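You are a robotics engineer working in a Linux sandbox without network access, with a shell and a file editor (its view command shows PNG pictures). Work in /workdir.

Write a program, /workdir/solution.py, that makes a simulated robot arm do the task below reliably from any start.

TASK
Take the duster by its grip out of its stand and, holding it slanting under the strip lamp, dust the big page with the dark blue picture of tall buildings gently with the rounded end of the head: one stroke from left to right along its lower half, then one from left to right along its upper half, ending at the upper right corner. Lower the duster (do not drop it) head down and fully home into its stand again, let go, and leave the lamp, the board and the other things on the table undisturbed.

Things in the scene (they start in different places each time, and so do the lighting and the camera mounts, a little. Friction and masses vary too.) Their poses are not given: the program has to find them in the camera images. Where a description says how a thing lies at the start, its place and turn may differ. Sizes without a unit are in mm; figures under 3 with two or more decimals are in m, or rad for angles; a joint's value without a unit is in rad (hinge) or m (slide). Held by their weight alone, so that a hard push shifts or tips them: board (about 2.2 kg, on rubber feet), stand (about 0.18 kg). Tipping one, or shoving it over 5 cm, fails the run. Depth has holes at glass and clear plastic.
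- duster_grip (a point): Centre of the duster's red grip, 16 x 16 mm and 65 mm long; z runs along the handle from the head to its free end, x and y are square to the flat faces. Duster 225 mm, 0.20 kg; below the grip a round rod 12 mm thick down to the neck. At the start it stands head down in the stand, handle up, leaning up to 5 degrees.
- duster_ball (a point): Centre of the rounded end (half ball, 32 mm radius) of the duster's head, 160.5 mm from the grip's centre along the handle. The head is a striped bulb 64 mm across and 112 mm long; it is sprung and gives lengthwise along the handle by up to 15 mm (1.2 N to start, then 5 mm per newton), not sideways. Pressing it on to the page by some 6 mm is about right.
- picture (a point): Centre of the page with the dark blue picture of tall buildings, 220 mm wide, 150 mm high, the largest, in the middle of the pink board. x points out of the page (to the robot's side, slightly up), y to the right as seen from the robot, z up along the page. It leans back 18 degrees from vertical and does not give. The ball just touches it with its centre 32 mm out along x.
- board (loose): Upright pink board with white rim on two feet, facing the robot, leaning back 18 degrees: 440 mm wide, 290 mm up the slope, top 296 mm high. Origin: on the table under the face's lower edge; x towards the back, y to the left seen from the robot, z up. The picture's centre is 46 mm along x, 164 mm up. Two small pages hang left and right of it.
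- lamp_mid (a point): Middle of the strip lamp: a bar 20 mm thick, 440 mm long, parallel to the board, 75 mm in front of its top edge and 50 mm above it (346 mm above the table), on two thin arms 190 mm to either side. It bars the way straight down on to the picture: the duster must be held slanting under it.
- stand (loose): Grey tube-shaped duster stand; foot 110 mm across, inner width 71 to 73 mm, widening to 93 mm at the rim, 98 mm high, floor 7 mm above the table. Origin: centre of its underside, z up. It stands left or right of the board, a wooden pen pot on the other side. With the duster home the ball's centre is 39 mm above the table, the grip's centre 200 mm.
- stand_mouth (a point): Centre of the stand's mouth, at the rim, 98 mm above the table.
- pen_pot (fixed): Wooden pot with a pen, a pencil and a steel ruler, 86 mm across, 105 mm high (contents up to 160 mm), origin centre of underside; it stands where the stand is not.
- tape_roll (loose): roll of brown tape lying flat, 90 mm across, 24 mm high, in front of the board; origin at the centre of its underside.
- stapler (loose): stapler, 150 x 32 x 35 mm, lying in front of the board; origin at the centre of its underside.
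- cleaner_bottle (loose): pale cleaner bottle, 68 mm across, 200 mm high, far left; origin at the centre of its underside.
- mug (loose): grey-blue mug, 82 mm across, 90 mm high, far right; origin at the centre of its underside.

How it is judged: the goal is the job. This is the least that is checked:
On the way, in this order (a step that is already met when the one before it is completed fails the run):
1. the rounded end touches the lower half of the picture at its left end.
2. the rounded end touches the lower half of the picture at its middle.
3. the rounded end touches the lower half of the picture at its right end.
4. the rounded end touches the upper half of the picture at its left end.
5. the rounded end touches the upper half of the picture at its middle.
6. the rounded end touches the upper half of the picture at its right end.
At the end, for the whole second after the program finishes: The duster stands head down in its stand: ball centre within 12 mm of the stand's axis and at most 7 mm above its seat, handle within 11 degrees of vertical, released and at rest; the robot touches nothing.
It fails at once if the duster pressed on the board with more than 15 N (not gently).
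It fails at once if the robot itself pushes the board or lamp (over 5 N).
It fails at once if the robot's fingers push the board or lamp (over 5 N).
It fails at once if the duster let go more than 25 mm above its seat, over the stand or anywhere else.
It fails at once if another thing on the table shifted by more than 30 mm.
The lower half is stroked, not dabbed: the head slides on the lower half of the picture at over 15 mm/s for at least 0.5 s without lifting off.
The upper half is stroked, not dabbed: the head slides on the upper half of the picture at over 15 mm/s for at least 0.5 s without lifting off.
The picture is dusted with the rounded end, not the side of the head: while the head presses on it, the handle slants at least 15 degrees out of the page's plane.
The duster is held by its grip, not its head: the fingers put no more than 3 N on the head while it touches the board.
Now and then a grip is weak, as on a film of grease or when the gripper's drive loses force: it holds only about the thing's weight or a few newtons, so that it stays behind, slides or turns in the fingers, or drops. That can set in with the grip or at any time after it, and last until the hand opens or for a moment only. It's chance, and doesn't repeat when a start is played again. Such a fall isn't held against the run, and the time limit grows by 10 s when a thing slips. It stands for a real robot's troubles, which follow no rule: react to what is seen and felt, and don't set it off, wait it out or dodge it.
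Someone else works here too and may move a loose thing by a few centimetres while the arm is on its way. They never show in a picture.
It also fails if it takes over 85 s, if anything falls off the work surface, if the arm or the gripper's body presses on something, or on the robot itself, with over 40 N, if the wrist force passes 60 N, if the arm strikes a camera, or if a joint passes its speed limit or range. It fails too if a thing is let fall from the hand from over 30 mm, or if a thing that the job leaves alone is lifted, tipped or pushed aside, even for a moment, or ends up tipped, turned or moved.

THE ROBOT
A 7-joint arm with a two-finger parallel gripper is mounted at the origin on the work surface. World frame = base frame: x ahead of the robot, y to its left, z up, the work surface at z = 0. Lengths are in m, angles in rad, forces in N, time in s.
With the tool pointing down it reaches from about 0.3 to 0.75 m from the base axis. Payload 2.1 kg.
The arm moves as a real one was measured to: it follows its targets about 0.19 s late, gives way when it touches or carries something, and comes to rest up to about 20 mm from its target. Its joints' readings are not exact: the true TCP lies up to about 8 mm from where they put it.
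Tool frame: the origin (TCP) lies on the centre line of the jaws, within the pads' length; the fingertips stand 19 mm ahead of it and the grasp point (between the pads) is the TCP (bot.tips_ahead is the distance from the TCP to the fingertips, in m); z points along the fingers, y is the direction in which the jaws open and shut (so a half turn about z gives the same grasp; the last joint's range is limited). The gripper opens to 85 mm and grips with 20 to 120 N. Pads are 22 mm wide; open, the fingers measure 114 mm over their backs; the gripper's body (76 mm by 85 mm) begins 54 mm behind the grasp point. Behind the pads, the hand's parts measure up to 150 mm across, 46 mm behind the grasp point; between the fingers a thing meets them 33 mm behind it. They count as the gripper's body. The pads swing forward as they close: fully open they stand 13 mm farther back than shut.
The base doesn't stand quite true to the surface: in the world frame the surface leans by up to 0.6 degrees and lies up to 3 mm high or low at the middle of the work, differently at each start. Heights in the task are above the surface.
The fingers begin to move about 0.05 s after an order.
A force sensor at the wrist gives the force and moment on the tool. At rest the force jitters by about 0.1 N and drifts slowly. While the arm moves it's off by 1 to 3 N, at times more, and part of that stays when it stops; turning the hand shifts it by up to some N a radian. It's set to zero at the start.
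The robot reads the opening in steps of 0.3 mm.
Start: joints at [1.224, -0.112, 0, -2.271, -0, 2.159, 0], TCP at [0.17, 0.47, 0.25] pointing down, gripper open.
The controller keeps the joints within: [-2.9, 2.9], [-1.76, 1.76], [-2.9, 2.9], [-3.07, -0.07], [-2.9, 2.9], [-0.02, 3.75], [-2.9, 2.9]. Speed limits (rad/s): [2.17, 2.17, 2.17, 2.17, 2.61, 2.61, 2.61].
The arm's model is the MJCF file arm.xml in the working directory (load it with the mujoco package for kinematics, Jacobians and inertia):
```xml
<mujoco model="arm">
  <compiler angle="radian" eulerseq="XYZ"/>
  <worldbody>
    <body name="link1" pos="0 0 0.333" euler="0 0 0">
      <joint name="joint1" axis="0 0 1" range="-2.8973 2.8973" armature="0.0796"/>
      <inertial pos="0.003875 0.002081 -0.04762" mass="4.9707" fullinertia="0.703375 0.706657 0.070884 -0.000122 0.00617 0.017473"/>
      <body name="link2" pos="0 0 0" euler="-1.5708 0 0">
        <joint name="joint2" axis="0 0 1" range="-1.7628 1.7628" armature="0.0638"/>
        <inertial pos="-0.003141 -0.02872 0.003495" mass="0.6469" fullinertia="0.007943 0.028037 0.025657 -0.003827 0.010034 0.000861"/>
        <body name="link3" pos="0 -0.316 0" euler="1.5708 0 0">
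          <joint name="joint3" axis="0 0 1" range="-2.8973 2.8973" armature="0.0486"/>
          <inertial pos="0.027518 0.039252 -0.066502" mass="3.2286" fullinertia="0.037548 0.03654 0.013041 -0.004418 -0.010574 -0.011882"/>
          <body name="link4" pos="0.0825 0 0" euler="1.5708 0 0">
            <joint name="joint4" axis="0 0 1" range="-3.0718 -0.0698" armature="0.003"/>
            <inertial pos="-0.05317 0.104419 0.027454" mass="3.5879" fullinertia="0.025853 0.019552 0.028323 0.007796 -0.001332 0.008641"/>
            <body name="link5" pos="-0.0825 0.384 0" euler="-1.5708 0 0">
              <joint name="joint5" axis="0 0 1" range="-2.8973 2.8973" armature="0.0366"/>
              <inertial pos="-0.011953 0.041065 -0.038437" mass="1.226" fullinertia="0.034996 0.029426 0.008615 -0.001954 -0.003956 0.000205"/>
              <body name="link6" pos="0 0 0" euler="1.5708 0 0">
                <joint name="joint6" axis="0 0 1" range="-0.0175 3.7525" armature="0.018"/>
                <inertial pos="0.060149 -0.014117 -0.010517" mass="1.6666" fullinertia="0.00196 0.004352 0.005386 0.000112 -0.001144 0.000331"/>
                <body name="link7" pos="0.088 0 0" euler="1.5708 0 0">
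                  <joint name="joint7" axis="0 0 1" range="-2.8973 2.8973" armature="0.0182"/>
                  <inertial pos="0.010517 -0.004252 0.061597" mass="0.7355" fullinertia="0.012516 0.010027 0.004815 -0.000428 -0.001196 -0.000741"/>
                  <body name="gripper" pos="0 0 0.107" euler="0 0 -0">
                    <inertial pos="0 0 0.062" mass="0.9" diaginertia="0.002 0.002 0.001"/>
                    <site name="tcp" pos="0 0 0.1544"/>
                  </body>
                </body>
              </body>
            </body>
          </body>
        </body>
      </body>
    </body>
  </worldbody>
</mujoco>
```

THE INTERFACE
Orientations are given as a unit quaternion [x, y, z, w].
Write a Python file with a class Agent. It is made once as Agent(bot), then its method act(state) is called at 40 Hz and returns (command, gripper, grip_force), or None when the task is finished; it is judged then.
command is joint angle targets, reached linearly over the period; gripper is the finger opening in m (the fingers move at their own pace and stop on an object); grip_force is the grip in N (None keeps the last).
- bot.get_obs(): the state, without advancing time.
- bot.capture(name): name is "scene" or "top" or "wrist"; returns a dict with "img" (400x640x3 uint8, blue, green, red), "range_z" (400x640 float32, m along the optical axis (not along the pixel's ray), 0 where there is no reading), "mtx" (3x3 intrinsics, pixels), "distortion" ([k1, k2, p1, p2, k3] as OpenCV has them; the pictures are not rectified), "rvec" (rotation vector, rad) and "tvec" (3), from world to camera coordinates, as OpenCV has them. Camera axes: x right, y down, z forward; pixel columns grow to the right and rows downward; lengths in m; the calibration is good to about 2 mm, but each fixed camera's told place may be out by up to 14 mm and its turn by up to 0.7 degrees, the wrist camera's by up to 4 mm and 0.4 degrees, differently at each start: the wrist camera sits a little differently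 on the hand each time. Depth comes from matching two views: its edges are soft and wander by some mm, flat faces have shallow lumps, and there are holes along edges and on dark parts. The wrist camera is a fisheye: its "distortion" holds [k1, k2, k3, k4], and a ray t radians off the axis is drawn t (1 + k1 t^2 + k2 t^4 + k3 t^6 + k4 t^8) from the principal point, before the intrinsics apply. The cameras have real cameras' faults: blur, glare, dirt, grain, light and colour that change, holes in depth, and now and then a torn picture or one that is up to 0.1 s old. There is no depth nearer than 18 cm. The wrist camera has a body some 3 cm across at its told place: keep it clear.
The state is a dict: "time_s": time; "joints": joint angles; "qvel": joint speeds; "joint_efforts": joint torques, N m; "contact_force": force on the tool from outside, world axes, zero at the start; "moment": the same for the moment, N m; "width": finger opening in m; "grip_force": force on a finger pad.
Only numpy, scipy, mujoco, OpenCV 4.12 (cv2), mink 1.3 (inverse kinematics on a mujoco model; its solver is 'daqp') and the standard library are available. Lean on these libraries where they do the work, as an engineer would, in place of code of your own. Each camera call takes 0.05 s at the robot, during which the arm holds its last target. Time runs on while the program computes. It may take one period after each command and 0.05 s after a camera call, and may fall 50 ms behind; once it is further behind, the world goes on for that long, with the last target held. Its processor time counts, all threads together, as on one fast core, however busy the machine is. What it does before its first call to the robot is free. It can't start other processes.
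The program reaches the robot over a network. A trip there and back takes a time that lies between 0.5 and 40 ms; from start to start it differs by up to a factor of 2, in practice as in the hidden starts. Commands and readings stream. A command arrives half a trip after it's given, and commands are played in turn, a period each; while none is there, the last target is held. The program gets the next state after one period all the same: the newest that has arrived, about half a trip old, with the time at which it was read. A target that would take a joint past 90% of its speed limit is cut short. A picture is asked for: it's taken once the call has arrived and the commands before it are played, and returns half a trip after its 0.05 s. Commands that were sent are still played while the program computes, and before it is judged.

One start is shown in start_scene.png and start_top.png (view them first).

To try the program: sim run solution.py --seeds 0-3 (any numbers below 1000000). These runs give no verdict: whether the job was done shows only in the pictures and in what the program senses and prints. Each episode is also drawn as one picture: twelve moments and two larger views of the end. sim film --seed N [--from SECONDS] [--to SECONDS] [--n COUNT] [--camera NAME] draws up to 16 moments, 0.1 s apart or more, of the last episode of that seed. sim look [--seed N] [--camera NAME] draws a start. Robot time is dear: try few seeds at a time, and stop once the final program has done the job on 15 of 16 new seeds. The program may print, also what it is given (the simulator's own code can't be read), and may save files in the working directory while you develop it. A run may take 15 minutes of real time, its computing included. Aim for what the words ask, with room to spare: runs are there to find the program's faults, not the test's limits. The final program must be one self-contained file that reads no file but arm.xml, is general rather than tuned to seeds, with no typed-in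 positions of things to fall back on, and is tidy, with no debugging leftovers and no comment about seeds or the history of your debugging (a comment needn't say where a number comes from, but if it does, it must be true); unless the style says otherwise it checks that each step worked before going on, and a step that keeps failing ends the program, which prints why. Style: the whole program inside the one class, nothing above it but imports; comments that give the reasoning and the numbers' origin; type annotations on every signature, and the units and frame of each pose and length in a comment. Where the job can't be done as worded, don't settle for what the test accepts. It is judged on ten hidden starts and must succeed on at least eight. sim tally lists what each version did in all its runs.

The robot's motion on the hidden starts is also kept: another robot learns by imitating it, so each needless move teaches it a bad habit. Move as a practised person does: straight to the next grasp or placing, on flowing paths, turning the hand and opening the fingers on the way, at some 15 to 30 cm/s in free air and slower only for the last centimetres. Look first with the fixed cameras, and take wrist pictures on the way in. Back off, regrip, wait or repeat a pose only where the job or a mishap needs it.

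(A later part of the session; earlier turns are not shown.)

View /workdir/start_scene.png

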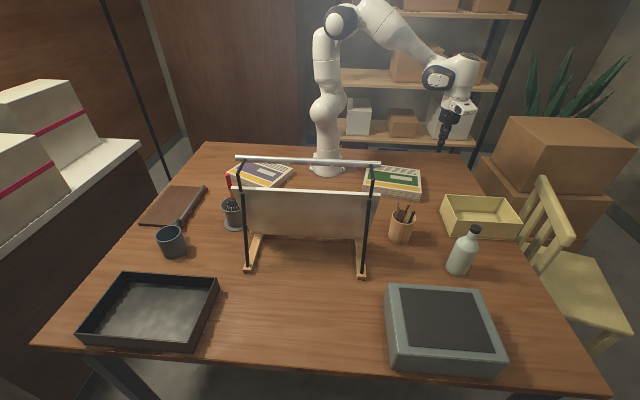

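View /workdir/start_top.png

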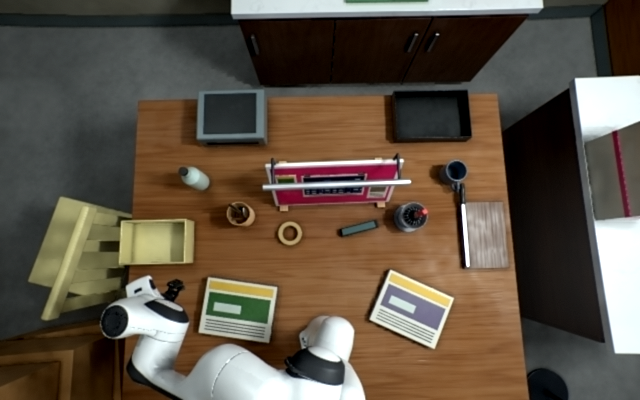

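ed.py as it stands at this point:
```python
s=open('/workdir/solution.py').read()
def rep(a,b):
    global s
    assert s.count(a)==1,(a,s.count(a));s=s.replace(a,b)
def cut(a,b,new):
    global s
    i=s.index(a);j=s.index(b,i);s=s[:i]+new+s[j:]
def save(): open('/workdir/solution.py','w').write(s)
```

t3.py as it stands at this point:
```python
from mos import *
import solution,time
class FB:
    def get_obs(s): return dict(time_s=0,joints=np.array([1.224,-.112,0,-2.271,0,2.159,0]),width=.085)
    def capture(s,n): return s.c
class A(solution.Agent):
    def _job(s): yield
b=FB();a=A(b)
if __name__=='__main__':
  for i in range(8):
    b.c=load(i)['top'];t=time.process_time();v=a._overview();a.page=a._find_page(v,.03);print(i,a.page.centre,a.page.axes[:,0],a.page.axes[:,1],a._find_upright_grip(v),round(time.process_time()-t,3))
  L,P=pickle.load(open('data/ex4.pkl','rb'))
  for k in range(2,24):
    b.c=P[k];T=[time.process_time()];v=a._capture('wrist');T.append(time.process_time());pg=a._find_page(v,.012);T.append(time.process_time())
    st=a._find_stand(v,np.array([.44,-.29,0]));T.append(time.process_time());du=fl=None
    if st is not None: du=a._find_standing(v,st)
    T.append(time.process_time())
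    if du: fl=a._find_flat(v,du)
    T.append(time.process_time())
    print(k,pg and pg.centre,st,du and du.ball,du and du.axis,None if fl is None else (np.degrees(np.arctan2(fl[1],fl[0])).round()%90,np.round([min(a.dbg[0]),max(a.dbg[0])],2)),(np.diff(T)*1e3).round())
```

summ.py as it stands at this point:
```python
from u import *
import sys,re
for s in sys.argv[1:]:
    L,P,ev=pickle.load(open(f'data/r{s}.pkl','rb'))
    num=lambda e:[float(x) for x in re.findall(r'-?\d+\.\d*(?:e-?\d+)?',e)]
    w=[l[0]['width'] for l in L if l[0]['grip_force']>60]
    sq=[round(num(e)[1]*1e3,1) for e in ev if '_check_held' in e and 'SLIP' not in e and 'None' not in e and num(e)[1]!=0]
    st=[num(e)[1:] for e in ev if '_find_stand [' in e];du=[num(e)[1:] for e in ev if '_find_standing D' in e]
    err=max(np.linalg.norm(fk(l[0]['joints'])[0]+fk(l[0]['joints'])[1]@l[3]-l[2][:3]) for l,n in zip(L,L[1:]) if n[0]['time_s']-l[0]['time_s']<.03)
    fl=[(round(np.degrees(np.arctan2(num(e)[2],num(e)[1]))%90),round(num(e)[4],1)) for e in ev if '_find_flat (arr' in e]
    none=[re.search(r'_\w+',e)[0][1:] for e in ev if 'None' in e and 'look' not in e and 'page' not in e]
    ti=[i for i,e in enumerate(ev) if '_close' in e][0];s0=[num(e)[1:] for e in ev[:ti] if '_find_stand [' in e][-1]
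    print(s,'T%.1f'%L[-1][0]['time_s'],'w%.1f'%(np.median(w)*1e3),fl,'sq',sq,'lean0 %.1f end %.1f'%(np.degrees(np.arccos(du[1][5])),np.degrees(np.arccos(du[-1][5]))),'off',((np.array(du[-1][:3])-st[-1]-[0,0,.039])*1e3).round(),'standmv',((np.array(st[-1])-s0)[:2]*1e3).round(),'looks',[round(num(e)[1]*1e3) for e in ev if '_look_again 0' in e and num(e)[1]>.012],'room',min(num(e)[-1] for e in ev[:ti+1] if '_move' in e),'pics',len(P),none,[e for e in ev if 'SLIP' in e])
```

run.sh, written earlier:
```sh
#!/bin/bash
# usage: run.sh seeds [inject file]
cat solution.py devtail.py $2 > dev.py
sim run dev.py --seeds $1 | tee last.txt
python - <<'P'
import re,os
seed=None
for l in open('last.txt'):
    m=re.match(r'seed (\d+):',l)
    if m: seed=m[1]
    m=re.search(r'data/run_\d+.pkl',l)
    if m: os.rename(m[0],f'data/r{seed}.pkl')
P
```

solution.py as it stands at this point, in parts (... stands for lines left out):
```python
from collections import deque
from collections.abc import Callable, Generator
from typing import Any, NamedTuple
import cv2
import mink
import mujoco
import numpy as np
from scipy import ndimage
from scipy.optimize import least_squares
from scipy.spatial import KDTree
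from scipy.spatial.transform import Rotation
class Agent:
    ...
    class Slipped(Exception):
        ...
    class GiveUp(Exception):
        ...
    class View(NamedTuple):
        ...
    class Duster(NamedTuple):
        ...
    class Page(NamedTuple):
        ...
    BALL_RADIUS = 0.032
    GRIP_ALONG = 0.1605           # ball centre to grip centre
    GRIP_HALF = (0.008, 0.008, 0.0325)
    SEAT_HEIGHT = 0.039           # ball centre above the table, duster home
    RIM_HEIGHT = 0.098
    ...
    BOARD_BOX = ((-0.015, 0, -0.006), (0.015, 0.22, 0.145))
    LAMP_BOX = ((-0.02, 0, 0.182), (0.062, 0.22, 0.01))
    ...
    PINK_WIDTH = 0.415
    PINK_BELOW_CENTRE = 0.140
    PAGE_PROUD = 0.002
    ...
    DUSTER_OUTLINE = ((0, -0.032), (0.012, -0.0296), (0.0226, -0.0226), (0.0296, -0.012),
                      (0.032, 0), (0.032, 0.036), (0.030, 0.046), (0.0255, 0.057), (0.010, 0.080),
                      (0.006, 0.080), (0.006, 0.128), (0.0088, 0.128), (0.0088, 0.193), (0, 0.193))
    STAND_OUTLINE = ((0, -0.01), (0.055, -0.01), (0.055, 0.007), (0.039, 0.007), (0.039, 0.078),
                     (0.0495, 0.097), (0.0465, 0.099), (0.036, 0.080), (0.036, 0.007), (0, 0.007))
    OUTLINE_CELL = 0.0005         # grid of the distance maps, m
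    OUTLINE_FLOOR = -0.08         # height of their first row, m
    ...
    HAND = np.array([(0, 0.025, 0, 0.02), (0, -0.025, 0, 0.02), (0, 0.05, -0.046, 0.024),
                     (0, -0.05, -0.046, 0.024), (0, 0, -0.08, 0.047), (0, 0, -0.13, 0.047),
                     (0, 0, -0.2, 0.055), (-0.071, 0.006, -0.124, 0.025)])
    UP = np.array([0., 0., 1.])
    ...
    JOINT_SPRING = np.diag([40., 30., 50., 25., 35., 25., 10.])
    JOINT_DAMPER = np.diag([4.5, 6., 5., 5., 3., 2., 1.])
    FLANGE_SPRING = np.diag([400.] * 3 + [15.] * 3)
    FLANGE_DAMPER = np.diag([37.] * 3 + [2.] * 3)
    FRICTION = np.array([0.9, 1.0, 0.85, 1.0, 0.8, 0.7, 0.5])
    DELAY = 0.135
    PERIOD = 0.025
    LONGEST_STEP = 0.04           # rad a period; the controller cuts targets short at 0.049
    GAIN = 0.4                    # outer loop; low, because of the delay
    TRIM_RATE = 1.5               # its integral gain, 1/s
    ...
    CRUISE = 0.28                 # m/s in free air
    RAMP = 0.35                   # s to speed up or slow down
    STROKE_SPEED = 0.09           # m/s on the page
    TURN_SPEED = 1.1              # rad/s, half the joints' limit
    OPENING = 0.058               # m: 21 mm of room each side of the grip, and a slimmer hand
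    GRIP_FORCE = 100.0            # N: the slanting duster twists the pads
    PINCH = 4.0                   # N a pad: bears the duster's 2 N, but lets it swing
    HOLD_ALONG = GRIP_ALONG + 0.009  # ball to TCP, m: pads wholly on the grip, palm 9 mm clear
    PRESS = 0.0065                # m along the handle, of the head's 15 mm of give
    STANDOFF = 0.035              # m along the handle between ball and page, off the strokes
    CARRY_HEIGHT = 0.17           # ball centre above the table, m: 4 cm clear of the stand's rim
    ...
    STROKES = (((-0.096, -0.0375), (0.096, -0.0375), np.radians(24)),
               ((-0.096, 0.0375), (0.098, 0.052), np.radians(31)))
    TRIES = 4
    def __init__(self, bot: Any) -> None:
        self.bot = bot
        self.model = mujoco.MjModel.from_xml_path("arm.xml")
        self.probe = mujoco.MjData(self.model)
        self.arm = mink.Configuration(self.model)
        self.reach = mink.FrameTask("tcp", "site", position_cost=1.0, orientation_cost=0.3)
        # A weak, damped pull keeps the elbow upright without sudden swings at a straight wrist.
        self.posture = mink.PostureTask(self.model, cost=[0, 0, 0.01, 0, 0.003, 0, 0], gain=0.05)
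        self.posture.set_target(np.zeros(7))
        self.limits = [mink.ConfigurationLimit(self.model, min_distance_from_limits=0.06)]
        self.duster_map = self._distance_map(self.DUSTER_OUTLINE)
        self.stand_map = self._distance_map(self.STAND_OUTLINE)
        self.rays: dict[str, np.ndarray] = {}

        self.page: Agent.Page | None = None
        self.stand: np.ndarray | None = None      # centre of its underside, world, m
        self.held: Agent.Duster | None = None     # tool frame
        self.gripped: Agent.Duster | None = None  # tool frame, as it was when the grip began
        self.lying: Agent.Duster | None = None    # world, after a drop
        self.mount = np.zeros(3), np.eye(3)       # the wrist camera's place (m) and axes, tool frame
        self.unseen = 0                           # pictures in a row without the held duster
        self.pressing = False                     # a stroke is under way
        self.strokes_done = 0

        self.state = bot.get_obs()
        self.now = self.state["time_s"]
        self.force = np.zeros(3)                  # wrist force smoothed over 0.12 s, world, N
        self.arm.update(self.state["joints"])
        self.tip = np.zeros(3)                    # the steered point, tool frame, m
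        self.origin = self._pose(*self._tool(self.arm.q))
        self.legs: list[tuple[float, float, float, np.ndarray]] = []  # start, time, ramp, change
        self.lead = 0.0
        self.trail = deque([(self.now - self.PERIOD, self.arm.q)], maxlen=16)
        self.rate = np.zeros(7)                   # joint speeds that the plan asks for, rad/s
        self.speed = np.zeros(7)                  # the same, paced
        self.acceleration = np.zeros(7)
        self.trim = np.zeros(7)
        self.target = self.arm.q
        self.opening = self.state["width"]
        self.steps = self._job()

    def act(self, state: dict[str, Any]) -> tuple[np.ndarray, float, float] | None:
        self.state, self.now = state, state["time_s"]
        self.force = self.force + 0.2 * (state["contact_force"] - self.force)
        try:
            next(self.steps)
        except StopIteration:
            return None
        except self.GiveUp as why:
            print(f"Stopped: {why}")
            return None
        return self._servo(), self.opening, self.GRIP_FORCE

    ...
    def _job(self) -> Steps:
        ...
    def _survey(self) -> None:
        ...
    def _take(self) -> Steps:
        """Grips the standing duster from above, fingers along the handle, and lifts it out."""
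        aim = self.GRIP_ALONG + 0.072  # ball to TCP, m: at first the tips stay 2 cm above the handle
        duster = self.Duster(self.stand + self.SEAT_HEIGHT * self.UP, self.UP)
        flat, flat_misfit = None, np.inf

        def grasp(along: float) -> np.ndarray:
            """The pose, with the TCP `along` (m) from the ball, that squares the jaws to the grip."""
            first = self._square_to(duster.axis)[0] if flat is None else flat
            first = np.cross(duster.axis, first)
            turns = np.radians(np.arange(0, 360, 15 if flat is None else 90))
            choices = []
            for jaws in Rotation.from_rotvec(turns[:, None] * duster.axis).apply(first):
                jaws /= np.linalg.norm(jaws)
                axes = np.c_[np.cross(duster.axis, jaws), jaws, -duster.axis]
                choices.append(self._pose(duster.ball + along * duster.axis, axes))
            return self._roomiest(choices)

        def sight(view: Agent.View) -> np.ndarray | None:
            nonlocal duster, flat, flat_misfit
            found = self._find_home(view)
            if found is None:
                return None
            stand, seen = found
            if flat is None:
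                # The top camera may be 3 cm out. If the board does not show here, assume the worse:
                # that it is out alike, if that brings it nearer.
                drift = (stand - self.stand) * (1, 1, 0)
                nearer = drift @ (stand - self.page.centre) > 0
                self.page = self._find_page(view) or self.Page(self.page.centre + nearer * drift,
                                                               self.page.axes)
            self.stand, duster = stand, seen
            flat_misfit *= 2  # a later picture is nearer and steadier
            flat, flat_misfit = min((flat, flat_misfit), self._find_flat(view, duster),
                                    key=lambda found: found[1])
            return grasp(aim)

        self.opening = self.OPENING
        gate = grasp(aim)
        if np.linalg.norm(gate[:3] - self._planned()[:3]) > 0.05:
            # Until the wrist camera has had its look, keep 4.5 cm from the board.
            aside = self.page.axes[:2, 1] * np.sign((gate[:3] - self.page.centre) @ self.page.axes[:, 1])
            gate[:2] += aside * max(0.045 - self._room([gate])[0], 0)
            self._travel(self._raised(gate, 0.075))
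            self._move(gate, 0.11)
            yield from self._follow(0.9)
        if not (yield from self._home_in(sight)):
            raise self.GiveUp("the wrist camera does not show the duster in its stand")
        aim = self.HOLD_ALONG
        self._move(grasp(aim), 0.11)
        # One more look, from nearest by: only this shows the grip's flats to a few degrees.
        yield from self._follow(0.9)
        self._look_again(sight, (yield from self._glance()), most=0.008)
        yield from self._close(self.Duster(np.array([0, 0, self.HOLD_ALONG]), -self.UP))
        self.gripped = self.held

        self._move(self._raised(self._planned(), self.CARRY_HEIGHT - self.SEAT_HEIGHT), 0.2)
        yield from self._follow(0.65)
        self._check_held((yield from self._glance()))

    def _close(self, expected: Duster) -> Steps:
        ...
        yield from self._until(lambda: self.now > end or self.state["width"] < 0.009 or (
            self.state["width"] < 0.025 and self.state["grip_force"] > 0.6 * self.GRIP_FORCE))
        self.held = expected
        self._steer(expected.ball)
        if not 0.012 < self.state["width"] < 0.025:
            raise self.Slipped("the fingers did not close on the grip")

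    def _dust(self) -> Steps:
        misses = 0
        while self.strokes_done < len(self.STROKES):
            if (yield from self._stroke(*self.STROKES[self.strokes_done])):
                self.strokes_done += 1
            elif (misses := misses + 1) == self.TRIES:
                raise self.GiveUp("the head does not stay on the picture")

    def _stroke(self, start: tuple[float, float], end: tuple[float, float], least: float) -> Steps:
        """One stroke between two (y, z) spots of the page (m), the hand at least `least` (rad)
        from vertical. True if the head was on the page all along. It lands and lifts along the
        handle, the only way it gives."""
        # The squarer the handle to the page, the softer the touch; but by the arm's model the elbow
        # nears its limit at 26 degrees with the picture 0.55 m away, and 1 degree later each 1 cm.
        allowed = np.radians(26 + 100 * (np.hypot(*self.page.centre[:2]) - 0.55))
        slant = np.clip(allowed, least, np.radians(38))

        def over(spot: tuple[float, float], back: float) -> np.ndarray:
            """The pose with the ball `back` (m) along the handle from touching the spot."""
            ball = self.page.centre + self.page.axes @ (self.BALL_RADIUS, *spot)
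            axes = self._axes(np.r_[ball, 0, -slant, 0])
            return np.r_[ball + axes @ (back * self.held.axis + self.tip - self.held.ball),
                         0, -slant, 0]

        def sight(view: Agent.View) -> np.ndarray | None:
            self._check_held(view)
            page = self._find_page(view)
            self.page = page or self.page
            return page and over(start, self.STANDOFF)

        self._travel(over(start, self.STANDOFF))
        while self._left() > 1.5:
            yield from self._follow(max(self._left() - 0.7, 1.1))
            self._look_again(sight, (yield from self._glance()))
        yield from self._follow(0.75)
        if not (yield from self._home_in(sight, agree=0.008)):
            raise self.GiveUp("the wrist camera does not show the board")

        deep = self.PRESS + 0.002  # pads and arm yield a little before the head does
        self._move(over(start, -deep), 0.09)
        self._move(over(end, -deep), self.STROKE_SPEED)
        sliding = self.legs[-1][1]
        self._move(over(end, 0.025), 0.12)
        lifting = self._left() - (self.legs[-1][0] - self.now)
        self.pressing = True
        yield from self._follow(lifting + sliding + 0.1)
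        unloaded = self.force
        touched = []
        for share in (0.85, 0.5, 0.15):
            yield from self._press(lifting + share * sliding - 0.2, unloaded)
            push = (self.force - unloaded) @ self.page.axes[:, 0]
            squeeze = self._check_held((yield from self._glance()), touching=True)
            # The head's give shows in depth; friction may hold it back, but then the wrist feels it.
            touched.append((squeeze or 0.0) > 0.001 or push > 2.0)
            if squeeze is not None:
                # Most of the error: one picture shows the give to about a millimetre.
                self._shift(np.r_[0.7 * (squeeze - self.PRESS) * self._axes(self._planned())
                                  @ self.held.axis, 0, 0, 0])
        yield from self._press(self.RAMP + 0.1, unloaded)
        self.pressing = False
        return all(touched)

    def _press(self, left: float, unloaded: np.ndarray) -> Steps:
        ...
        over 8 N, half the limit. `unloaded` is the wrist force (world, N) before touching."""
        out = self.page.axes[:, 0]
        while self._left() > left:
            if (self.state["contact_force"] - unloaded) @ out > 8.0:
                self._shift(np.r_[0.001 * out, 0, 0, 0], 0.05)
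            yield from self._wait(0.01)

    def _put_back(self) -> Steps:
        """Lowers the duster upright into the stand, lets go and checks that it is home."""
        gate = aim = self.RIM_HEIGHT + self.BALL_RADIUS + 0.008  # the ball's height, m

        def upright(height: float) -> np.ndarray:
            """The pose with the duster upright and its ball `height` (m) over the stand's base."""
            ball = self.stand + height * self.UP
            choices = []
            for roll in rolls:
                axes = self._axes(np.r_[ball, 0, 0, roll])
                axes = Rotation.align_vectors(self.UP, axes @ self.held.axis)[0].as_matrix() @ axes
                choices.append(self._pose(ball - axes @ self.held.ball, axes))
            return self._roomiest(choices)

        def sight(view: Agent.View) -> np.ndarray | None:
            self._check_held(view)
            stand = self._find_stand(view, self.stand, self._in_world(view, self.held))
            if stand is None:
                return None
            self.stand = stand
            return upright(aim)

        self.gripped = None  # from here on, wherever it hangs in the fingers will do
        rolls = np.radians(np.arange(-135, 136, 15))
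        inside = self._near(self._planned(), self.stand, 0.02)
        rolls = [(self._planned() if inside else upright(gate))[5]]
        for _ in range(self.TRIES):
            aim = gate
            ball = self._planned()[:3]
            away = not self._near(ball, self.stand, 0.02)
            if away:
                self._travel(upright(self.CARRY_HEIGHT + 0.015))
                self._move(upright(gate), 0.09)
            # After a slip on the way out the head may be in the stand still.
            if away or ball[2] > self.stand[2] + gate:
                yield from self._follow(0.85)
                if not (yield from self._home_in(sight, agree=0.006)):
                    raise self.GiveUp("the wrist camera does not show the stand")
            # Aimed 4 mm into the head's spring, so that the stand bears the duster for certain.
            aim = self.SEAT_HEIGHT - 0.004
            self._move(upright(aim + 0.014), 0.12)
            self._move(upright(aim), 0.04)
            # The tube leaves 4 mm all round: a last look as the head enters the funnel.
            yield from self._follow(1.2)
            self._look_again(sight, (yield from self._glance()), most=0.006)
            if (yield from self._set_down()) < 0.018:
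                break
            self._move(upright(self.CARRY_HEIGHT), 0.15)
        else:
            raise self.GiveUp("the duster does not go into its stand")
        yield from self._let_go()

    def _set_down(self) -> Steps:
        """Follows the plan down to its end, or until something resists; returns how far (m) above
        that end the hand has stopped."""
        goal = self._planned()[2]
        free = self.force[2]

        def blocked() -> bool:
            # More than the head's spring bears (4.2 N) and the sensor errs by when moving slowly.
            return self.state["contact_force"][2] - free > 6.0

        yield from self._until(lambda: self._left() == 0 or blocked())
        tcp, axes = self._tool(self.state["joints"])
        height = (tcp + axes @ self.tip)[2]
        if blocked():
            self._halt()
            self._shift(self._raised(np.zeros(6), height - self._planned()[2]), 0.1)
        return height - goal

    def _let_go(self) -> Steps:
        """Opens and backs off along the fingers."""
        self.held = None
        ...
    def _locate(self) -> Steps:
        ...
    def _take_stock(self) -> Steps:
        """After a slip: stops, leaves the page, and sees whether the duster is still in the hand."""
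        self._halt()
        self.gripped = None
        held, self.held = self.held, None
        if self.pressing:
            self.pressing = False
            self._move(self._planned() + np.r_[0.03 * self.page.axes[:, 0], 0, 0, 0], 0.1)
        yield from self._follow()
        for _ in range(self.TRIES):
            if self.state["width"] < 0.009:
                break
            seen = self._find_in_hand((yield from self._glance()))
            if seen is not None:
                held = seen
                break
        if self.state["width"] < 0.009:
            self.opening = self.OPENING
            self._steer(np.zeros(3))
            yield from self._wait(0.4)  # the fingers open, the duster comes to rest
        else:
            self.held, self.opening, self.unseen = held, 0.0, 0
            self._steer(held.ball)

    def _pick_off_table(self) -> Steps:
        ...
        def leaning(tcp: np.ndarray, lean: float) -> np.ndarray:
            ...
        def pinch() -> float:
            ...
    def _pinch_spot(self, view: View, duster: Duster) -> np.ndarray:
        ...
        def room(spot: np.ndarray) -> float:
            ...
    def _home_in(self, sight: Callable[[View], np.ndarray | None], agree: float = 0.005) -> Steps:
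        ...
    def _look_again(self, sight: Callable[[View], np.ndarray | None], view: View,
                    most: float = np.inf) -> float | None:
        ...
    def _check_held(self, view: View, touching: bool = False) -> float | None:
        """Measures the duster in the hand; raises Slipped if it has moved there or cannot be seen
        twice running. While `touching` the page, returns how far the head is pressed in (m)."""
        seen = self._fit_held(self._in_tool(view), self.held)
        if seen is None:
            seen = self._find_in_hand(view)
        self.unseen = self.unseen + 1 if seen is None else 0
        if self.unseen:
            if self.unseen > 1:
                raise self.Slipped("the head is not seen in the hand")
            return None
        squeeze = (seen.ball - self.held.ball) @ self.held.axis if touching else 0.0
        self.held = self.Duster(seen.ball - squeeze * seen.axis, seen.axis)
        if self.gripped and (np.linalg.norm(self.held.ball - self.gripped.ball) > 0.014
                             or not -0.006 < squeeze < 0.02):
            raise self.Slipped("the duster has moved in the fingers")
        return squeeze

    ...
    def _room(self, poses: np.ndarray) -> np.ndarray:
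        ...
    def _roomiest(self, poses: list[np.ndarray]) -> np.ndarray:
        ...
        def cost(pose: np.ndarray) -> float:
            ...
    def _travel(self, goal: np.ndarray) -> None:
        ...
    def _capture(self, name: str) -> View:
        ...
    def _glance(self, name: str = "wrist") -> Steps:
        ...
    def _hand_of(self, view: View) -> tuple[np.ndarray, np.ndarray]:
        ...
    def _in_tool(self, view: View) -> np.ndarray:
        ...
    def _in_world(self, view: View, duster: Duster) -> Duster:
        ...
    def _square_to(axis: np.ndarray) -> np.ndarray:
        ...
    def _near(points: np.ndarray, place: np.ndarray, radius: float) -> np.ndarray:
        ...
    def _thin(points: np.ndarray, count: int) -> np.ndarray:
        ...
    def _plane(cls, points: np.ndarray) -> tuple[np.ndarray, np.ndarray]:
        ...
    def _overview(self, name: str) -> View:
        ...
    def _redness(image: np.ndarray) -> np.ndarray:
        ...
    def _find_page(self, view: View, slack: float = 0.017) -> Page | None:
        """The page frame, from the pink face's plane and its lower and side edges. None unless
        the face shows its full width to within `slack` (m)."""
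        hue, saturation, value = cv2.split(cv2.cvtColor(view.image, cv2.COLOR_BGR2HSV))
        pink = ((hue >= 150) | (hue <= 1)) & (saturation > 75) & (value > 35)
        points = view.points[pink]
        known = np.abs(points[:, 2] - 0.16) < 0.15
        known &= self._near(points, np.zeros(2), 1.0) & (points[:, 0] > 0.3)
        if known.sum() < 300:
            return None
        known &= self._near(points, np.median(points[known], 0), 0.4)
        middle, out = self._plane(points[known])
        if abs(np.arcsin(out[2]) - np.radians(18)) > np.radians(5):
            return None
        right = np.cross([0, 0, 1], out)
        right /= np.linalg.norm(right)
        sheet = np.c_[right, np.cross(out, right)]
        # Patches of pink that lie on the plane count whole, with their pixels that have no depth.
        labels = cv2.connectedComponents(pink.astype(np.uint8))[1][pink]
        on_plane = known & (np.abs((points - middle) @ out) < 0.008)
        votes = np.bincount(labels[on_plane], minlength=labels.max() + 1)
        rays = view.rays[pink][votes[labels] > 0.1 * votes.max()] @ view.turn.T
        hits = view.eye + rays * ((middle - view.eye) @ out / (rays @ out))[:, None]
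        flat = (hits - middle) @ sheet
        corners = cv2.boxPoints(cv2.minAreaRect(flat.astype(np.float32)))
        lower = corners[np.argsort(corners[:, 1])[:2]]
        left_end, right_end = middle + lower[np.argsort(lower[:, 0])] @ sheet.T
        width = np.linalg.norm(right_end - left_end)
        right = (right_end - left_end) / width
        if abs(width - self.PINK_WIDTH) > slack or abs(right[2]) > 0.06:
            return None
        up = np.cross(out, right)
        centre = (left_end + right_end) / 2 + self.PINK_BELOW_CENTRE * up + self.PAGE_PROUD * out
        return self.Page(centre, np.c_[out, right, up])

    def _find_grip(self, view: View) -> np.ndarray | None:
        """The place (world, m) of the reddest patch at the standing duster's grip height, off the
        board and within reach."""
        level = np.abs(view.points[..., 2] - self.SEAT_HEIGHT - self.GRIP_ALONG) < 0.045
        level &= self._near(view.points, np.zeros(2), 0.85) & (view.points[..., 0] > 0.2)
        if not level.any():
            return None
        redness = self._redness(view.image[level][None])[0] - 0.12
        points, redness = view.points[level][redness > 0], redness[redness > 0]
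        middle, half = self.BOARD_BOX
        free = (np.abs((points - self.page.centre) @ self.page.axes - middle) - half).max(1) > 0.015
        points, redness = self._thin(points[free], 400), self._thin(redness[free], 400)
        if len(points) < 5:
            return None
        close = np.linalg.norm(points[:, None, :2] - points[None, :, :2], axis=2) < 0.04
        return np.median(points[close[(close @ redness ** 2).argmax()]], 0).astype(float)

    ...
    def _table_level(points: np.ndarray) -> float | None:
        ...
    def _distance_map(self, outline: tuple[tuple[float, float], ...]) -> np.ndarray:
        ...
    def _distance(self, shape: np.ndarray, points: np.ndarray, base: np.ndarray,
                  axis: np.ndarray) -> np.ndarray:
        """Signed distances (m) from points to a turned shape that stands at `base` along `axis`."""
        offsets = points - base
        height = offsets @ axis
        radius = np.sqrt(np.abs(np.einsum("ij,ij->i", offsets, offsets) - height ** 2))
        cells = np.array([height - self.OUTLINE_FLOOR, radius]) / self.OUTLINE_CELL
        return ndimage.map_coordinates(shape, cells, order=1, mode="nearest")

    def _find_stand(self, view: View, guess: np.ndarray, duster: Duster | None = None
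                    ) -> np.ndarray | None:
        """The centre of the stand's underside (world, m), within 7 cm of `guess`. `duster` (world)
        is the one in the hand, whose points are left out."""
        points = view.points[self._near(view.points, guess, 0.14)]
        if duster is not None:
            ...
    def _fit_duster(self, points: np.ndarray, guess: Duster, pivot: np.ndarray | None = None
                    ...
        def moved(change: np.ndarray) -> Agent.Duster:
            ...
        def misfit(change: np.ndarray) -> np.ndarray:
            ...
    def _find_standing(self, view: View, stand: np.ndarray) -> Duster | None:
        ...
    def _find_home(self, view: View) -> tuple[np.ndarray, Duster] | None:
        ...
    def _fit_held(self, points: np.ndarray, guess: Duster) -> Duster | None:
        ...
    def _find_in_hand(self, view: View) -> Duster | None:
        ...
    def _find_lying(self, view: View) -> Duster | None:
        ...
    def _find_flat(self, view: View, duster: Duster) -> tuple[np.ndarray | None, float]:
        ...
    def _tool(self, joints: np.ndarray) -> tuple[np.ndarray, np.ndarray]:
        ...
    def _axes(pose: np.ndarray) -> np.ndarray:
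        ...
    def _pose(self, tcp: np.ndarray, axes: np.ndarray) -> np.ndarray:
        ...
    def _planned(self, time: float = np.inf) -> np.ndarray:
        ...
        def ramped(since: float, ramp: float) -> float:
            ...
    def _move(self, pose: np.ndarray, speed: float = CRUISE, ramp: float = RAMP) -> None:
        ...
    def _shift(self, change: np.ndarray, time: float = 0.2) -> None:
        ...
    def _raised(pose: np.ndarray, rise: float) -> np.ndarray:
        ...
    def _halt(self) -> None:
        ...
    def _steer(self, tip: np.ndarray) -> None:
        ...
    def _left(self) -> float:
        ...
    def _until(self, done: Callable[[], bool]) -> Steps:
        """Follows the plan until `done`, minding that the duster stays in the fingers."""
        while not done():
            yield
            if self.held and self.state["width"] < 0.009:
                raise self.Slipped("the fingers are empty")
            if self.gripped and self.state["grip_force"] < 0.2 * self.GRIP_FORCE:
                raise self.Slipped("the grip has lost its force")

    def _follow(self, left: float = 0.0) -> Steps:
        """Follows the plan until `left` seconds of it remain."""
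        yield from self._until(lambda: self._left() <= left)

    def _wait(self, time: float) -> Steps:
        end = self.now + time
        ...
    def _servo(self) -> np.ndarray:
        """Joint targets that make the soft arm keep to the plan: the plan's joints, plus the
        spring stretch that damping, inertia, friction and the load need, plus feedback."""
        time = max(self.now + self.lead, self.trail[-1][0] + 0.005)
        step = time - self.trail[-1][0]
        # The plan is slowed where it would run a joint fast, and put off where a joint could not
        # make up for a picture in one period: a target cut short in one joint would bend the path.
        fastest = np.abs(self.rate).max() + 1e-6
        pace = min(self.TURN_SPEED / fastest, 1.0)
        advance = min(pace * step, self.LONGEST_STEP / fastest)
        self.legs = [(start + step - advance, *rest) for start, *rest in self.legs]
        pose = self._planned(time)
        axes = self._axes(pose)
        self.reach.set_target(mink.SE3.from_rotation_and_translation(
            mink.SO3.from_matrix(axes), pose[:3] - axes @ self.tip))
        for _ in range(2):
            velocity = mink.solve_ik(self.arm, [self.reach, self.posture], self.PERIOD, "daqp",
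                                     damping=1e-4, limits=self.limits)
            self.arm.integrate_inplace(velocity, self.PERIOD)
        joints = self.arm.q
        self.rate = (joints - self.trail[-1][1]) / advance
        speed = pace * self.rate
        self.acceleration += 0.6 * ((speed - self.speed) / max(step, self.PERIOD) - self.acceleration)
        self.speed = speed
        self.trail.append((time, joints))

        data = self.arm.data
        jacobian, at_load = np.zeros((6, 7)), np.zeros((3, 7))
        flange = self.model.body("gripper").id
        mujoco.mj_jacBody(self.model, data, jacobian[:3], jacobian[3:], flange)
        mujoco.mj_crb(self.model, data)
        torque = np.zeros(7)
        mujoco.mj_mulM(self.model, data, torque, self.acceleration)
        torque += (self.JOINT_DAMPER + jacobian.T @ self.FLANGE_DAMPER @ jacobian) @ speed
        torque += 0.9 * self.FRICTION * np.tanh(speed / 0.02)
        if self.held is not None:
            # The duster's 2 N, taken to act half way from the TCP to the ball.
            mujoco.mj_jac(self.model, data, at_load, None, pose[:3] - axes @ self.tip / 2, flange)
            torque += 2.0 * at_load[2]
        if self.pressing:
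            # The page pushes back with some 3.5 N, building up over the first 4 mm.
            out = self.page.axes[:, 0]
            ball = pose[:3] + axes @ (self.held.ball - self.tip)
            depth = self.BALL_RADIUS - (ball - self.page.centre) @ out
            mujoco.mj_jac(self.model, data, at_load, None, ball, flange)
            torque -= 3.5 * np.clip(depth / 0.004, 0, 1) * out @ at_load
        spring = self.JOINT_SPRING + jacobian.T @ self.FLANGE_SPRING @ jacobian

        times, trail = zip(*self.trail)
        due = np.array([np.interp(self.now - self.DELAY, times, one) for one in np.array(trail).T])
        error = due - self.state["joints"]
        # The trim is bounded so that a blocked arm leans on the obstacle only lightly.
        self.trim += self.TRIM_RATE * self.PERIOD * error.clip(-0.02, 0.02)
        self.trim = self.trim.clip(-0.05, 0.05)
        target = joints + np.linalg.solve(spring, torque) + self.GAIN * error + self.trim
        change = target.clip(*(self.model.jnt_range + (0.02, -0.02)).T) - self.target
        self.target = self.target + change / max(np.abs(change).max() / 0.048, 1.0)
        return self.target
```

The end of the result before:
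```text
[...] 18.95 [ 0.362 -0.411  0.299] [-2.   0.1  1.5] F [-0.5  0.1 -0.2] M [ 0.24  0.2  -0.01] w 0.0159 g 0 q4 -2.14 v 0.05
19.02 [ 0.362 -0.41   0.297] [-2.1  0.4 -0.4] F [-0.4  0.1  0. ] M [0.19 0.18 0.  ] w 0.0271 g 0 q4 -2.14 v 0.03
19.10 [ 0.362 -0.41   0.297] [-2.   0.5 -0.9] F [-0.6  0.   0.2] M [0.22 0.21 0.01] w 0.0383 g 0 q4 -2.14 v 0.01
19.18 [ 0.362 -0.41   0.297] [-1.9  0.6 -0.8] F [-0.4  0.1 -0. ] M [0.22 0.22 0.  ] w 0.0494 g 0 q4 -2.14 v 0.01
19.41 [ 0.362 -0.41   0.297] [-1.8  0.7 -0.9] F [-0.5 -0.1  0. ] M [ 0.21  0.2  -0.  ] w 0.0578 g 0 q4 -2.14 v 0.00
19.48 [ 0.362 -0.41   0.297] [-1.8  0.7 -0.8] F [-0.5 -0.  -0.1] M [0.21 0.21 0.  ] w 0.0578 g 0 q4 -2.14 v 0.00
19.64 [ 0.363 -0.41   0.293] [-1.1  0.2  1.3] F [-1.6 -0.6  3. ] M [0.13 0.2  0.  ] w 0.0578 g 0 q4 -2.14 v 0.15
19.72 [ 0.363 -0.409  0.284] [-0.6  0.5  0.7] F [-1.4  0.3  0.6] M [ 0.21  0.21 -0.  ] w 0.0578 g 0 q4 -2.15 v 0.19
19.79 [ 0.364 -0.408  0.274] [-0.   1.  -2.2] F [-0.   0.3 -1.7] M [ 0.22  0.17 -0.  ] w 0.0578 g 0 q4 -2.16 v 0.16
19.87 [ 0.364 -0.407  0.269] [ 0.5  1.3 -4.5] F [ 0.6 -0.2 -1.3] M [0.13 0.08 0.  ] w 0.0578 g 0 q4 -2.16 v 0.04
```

```bash
cd /workdir; python - <<'E'
from ed import *
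cut("    def _dust(self)","    def _stroke","""    def _dust(self) -> Steps:
        misses = 0
        while self.strokes_done < len(self.STROKES):
            if (yield from self._stroke(*self.STROKES[self.strokes_done])):
                self.strokes_done += 1
            elif (misses := misses + 1) == 3:
                raise self.Slipped("the head does not stay on the picture")

""")
rep("""        slant = np.clip(allowed, least, np.radians(38))
""","""        sag = max(np.arcsin(self.held.axis[0]) - 0.03, 0)  # rad: a duster that has turned hangs lower
        slant = max(min(allowed, np.radians(38)), least + sag)
""")
cut("        unloaded = self.force\n","    def _put_back","""        self.unloaded = self.force
        for share in (0.85, 0.5, 0.1):
            yield from self._follow(lifting + share * sliding - 0.2)
            if not (yield from self._on_course()):
                self._lift_off()
                return False
        yield from self._follow(self.RAMP + 0.1)
        self.pressing = False
        return True

    def _on_course(self) -> Steps:
        \"\"\"During a stroke: corrects the pressure, and tells whether the head is on the page and the
        page still in its place.\"\"\"
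        push = (self.force - self.unloaded) @ self.page.axes[:, 0]
        view = yield from self._glance()
        squeeze = self._check_held(view, touching=True)
        if squeeze is not None:
            # Most of the error: one picture shows the head's give to about a millimetre.
            handle = self._axes(self._planned()) @ self.held.axis
            self._shift(np.r_[0.7 * (squeeze - self.PRESS) * handle, 0, 0, 0])

        def moved(page: Agent.Page | None) -> bool:
            \"\"\"By more than the 14 mm that a stroke has to spare at each end.\"\"\"
            return page is not None and np.linalg.norm(page.centre - self.page.centre) > 0.014

        if moved(self._find_page(view)):
            page = self._find_page((yield from self._glance()))  # the first may have been stale
            if moved(page):
                self.page = page
                return False
        # Friction may hold the head's spring back, but then the wrist feels the page.
        return (squeeze or 0.0) > 0.001 or push > 2.0

    def _lift_off(self) -> None:
        \"\"\"Breaks a stroke off.\"\"\"
        self._halt()
        self.pressing = False
        self._move(self._planned() + np.r_[0.025 * self.page.axes[:, 0], 0, 0, 0], 0.12, ramp=0.25)

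""")
rep("""        self._halt()
        self.gripped = None
        held, self.held = self.held, None
        if self.pressing:
            self.pressing = False
            self._move(self._planned() + np.r_[0.03 * self.page.axes[:, 0], 0, 0, 0], 0.1)
""","""        if self.pressing:
            self._lift_off()
        else:
            self._halt()
        held, self.held, self.gripped = self.held, None, None
""")
rep("""        if self.gripped and (np.linalg.norm(self.held.ball - self.gripped.ball) > 0.014
""","""        # A brief slip, up to some 8 degrees, is just allowed for; a lasting one goes much farther.
        if self.gripped and (np.linalg.norm(self.held.ball - self.gripped.ball) > 0.024
""")
cut("        \"\"\"Follows the plan until `done`","    def _follow","""        \"\"\"Follows the plan until `done`, minding the duster in the fingers, and giving way while the
        board pushes back with over 7.5 N, half the limit.\"\"\"
        while not done():
            yield
            if self.held and self.state["width"] < 0.009:
                raise self.Slipped("the fingers are empty")
            if self.gripped:
                if self.now - self.firm_at > 0.25:
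                    raise self.Slipped("the grip has lost its force")
                out = self.page.axes[:, 0]
                if (self.state["contact_force"] - self.unloaded) @ out > 7.5:
                    self._shift(np.r_[0.002 * out, 0, 0, 0], 0.05)

""")
rep("""        try:
            next(self.steps)""","""        if state["grip_force"] > 0.4 * self.GRIP_FORCE:
            self.firm_at = self.now
        try:
            next(self.steps)""")
rep("""        self.arm.update(self.state""","""        self.unloaded = np.zeros(3)               # the same, just before the head last landed
        self.firm_at = self.now                   # when the grip last had its force, s
        self.arm.update(self.state""")
cut("        # Patches of pink that lie","    def _find_grip","""        # Patches of pink that lie on the plane count whole, with their pixels that have no depth.
        labels = cv2.connectedComponents(pink.astype(np.uint8))[1][pink]
        on_plane = known & (np.abs((points - middle) @ out) < 0.008)
        sizes = np.bincount(labels)
        votes = np.bincount(labels, on_plane)
        sure = votes > 0.1 * votes.max()
        # The held head cuts off a patch and shadows its depth: failing those, take the patches
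        # without depth too that are as bluish as the rest (the red grip is not).
        blue, green, red = view.image[pink].T.astype(np.float32)
        bluish = np.bincount(labels, (blue - green) / red) / sizes.clip(1)
        shadowed = (sizes > 60) & (bluish > 0.6 * bluish[votes.argmax()])
        shadowed &= np.bincount(labels, ~np.isnan(points[:, 2]) & ~on_plane) < 0.1 * sizes
        rays = view.rays[pink] @ view.turn.T
        hits = view.eye + rays * ((middle - view.eye) @ out / (rays @ out))[:, None]
        flat = ((hits - middle) @ sheet).astype(np.float32)
        within = (np.abs(flat) < (self.PINK_WIDTH, 0.25)).all(1)
        for patches in (sure, sure | shadowed):
            corners = cv2.boxPoints(cv2.minAreaRect(flat[patches[labels] & within]))
            lower = corners[np.argsort(corners[:, 1])[:2]]
            left_end, right_end = middle + lower[np.argsort(lower[:, 0])] @ sheet.T
            width = np.linalg.norm(right_end - left_end)
            right = (right_end - left_end) / width
            if abs(width - self.PINK_WIDTH) < slack and abs(right[2]) < 0.06:
                up = np.cross(out, right)
                centre = (left_end + right_end) / 2 + self.PINK_BELOW_CENTRE * up
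                return self.Page(centre + self.PAGE_PROUD * out, np.c_[out, right, up])
        return None

""")
save()
E
cat > t9.py <<'E'
from t3 import *
import sys
for s in sys.argv[1:]:
    L,P,ev=run(s);o=[];ref=None;Ts=[]
    for t,n,c in P[2:]:
        e=[e for e in ev if abs(float(e.split()[0])-t-.09)<.04 and '_check_held' in e]
        if not e or any(abs(float(x.split()[0])-t-.09)<.04 and '_find_stand' in x for x in ev): continue
        b.c=c;v=a._capture('wrist');T=time.process_time();p=a._find_page(v);Ts.append(time.process_time()-T)
        touch=e[0].split()[2] not in('0.0',)
        if not touch: ref=p or ref;o.append('.' if p else 'x')
        else: o.append(str(((p.centre-ref.centre)@ref.axes*1e3).round().astype(int)) if p else 'NONE')
    print(s,' '.join(o),round(max(Ts),3))
E
python t9.py 0 1 2 3 5 7 20 22 23 24 25 26 27
```

```text
0 x . x . . . [ 0 -3 -3] [ 1 -1 -3] [ 1  0 -5] . . [-1 -1  2] [ 0  1 -1] [ 0  2 -3] 0.04
1 x . x . . . [ 0 -3 -3] [ 2  3 -3] [ 3  4 -5] . . [-2  0  3] [0 1 1] [ 1  2 -1] 0.038
2 x . . . . [ 0 -2 -2] [ 1 -1 -3] [ 2  0 -3] . . [-2  0  1] [-1  3  0] [ 0  4 -1] 0.037
3 . x . . . [ 0 -2 -2] [ 1 -1 -3] [ 2 -1 -5] . . [-2  0  1] [-1  1 -1] [ 0  2 -3] 0.048
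5 . . . [ 3 -6 -4] [ 4 -5 -3] [ 4 -5 -5] . . [-1  1  1] [0 2 0] [ 0  2 -2] 0.04
7 x . . . . [ 3 -3 -3] [ 4 -2 -3] [ 6  1 -5] . . [-2  0  2] [-1  2  0] [ 1  3 -2] 0.039
20 x . . [ 4  7 -4] [ 5  8 -3] [ 6  9 -5] . . [-1  0  0] [ 0  2 -2] [ 1  2 -5] 0.035
22 . . . . [ 4 -3 -3] [ 5 -3 -4] [ 6 -1 -6] . . [-2  1  0] [-1  2 -1] [ 0  4 -3] 0.04
23 . . . . . [ 0 -1 -1] [-17 -19   3] [-16 -18   2] . . [-2  2  2] [-1  0  0] [0 1 0] . . [-2  1  1] [-1  2  1] [0 5 0] 0.046
24 x x . . . . [ 0 -2 -1] [ 1 -2 -5] [ 3 -1 -4] . . [-2  0  0] [-1  1 -2] [ 1  3 -2] 0.039
25 . . x . . [-1 -1  1] [ 0 -3 -4] [ 2 -3 -2] . . [-2 -1  0] [ 0  0 -2] [ 1  1 -4] 0.037
26 x x x . x . [1 0 0] [ 2  0 -1] [2 2 0] . . [-2  0  1] [-1  1  0] [ 0  3 -3] 0.039
27 . . x . . . [-1 -1  0] [-7 31  0] [-6 32  0] . . . x . . . [-1  4  0] [ 0  5 -3] [ 1  6 -3] . . [-2  1  2] [-1  1  1] [ 0  2 -1] 0.037
```

```bash
cd /workdir; python - <<'E'
from ed import *
rep("return page and over(start, self.STANDOFF)\n\n        self._travel(over(start, self.STANDOFF))","return page and over(*aim)\n\n        aim = start, self.STANDOFF\n        self._travel(over(*aim))")
cut("        self._move(over(end, 0.025), 0.12)","        self.unloaded = self.force","""        aim = end, 0.025
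        self._move(over(*aim), 0.12)
        lifting = self.legs[-1][1] + self.RAMP
        self.pressing = True
        # The arm's readings err differently in each posture, so the last look is from this one.
        yield from self._follow(lifting + sliding + 0.4)
        self._look_again(sight, (yield from self._glance()))
        yield from self._follow(lifting + sliding + 0.1)
""")
rep("""page is not None and np.linalg.norm(page.centre - self.page.centre) > 0.014""","""page is not None and np.abs((page.centre - self.page.centre) @ page.axes).max() > 0.014""")
save()
E
./run.sh 21-21 | grep -v -e drawn -e printed;./run.sh 23-23 | grep -v -e drawn -e printed; ./run.sh 27-31 | grep -v -e drawn -e printed; python summ.py 21 23 27 28 29 30 31
```

```text
seed 21: ran (18.14 s, 0.08 s of it while the program computed)
  peaks (forces smoothed over 0.04 s; joint_speed as a share of its limit): {'wrist_N': 5.19, 'joint_speed': 0.59}
    data/run_219217387.pkl t=16.8 strokes 2
1 run
seed 23: ran (23.55 s, 0.13 s of it while the program computed)
  peaks (forces smoothed over 0.04 s; joint_speed as a share of its limit): {'wrist_N': 5.41, 'joint_speed': 0.54}; upsets: ['board was moved 27 mm at 9.9 s']
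    data/run_219301393.pkl t=22.1 strokes 2
1 run
seed 27: ran (23.95 s, 0.13 s of it while the program computed)
  peaks (forces smoothed over 0.04 s; joint_speed as a share of its limit): {'wrist_N': 5.51, 'joint_speed': 0.46}; upsets: ['board was moved 32 mm at 9.3 s']
    data/run_219457112.pkl t=22.5 strokes 2
seed 28: ran (21.45 s, 0.1 s of it while the program computed)
  peaks (forces smoothed over 0.04 s; joint_speed as a share of its limit): {'wrist_N': 7.14, 'joint_speed': 0.56}
    data/run_219451283.pkl t=20.0 strokes 2
seed 29: ran (20.51 s, 0.09 s of it while the program computed)
  peaks (forces smoothed over 0.04 s; joint_speed as a share of its limit): {'wrist_N': 6.24, 'joint_speed': 0.43}
    data/run_219446884.pkl t=19.1 strokes 2
seed 30: ran (18.78 s, 0.12 s of it while the program computed)
  peaks (forces smoothed over 0.04 s; joint_speed as a share of its limit): {'wrist_N': 4.8, 'joint_speed': 0.52}
    data/run_219425954.pkl t=17.3 strokes 2
seed 31: ran (20.94 s, 0.09 s of it while the program computed)
  peaks (forces smoothed over 0.04 s; joint_speed as a share of its limit): {'wrist_N': 4.71, 'joint_speed': 0.46}
    data/run_219560668.pkl t=19.5 strokes 2
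5 run
21 T16.7 w14.6 [(35, 1.2), (50, 0.8), (45, 0.6)] sq [6.2, 8.6, 10.0, 5.2, 8.2, 8.7] lean0 0.0 end 6.2 off [-1. -2. -2.] standmv [2. 2.] looks [] room 0.095 pics 22 [] []
23 T22.0 w14.6 [(24, 2.6), (79, 2.1), (84, 1.9)] sq [1.1, 6.1, 9.0, 5.0, 5.6, 8.0, 6.7] lean0 1.4 end 6.6 off [ 0. -1.  1.] standmv [-1. -3.] looks [16, 19, 15] room 0.122 pics 29 [] []
27 T22.4 w14.6 [(75, 1.1), (70, 1.1), (75, 0.8)] sq [3.8, 0.2, 4.5, 6.7, 6.6, 5.0, 7.1, 8.7] lean0 0.0 end 7.4 off [-0. -2.  1.] standmv [1. 0.] looks [15] room 0.153 pics 30 [] []
28 T20.0 w14.6 [(40, 1.1), (30, 1.0), (30, 0.8)] sq [3.0, 7.2, 10.9, 4.0, 7.6, 10.6] lean0 0.8 end 5.7 off [ 0.  2. -2.] standmv [ 1. -3.] looks [23, 29, 30] room 0.041 pics 25 ['find_stand'] []
29 T19.0 w14.6 [(51, 1.0), (49, 0.8), (46, 1.0)] sq [4.1, 7.9, 7.7, 4.1, 7.9, 7.9] lean0 1.1 end 6.6 off [ 0. -1.  1.] standmv [-1. -1.] looks [18] room 0.165 pics 24 [] []
30 T17.3 w14.6 [(45, 1.3), (39, 0.6), (44, 0.4)] sq [5.8, 7.3, 8.6, 6.0, 6.0, 7.4] lean0 1.4 end 1.8 off [ 1. -3. -1.] standmv [2. 1.] looks [28] room 0.189 pics 23 [] []
31 T19.4 w14.6 [(60, 0.9), (65, 0.5), (70, 0.6)] sq [8.0, 7.2, 7.0, 7.3, 7.1, 7.5] lean0 0.8 end 5.3 off [1. 1. 0.] standmv [ 1. -1.] looks [16] room 0.204 pics 23 [] []
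```

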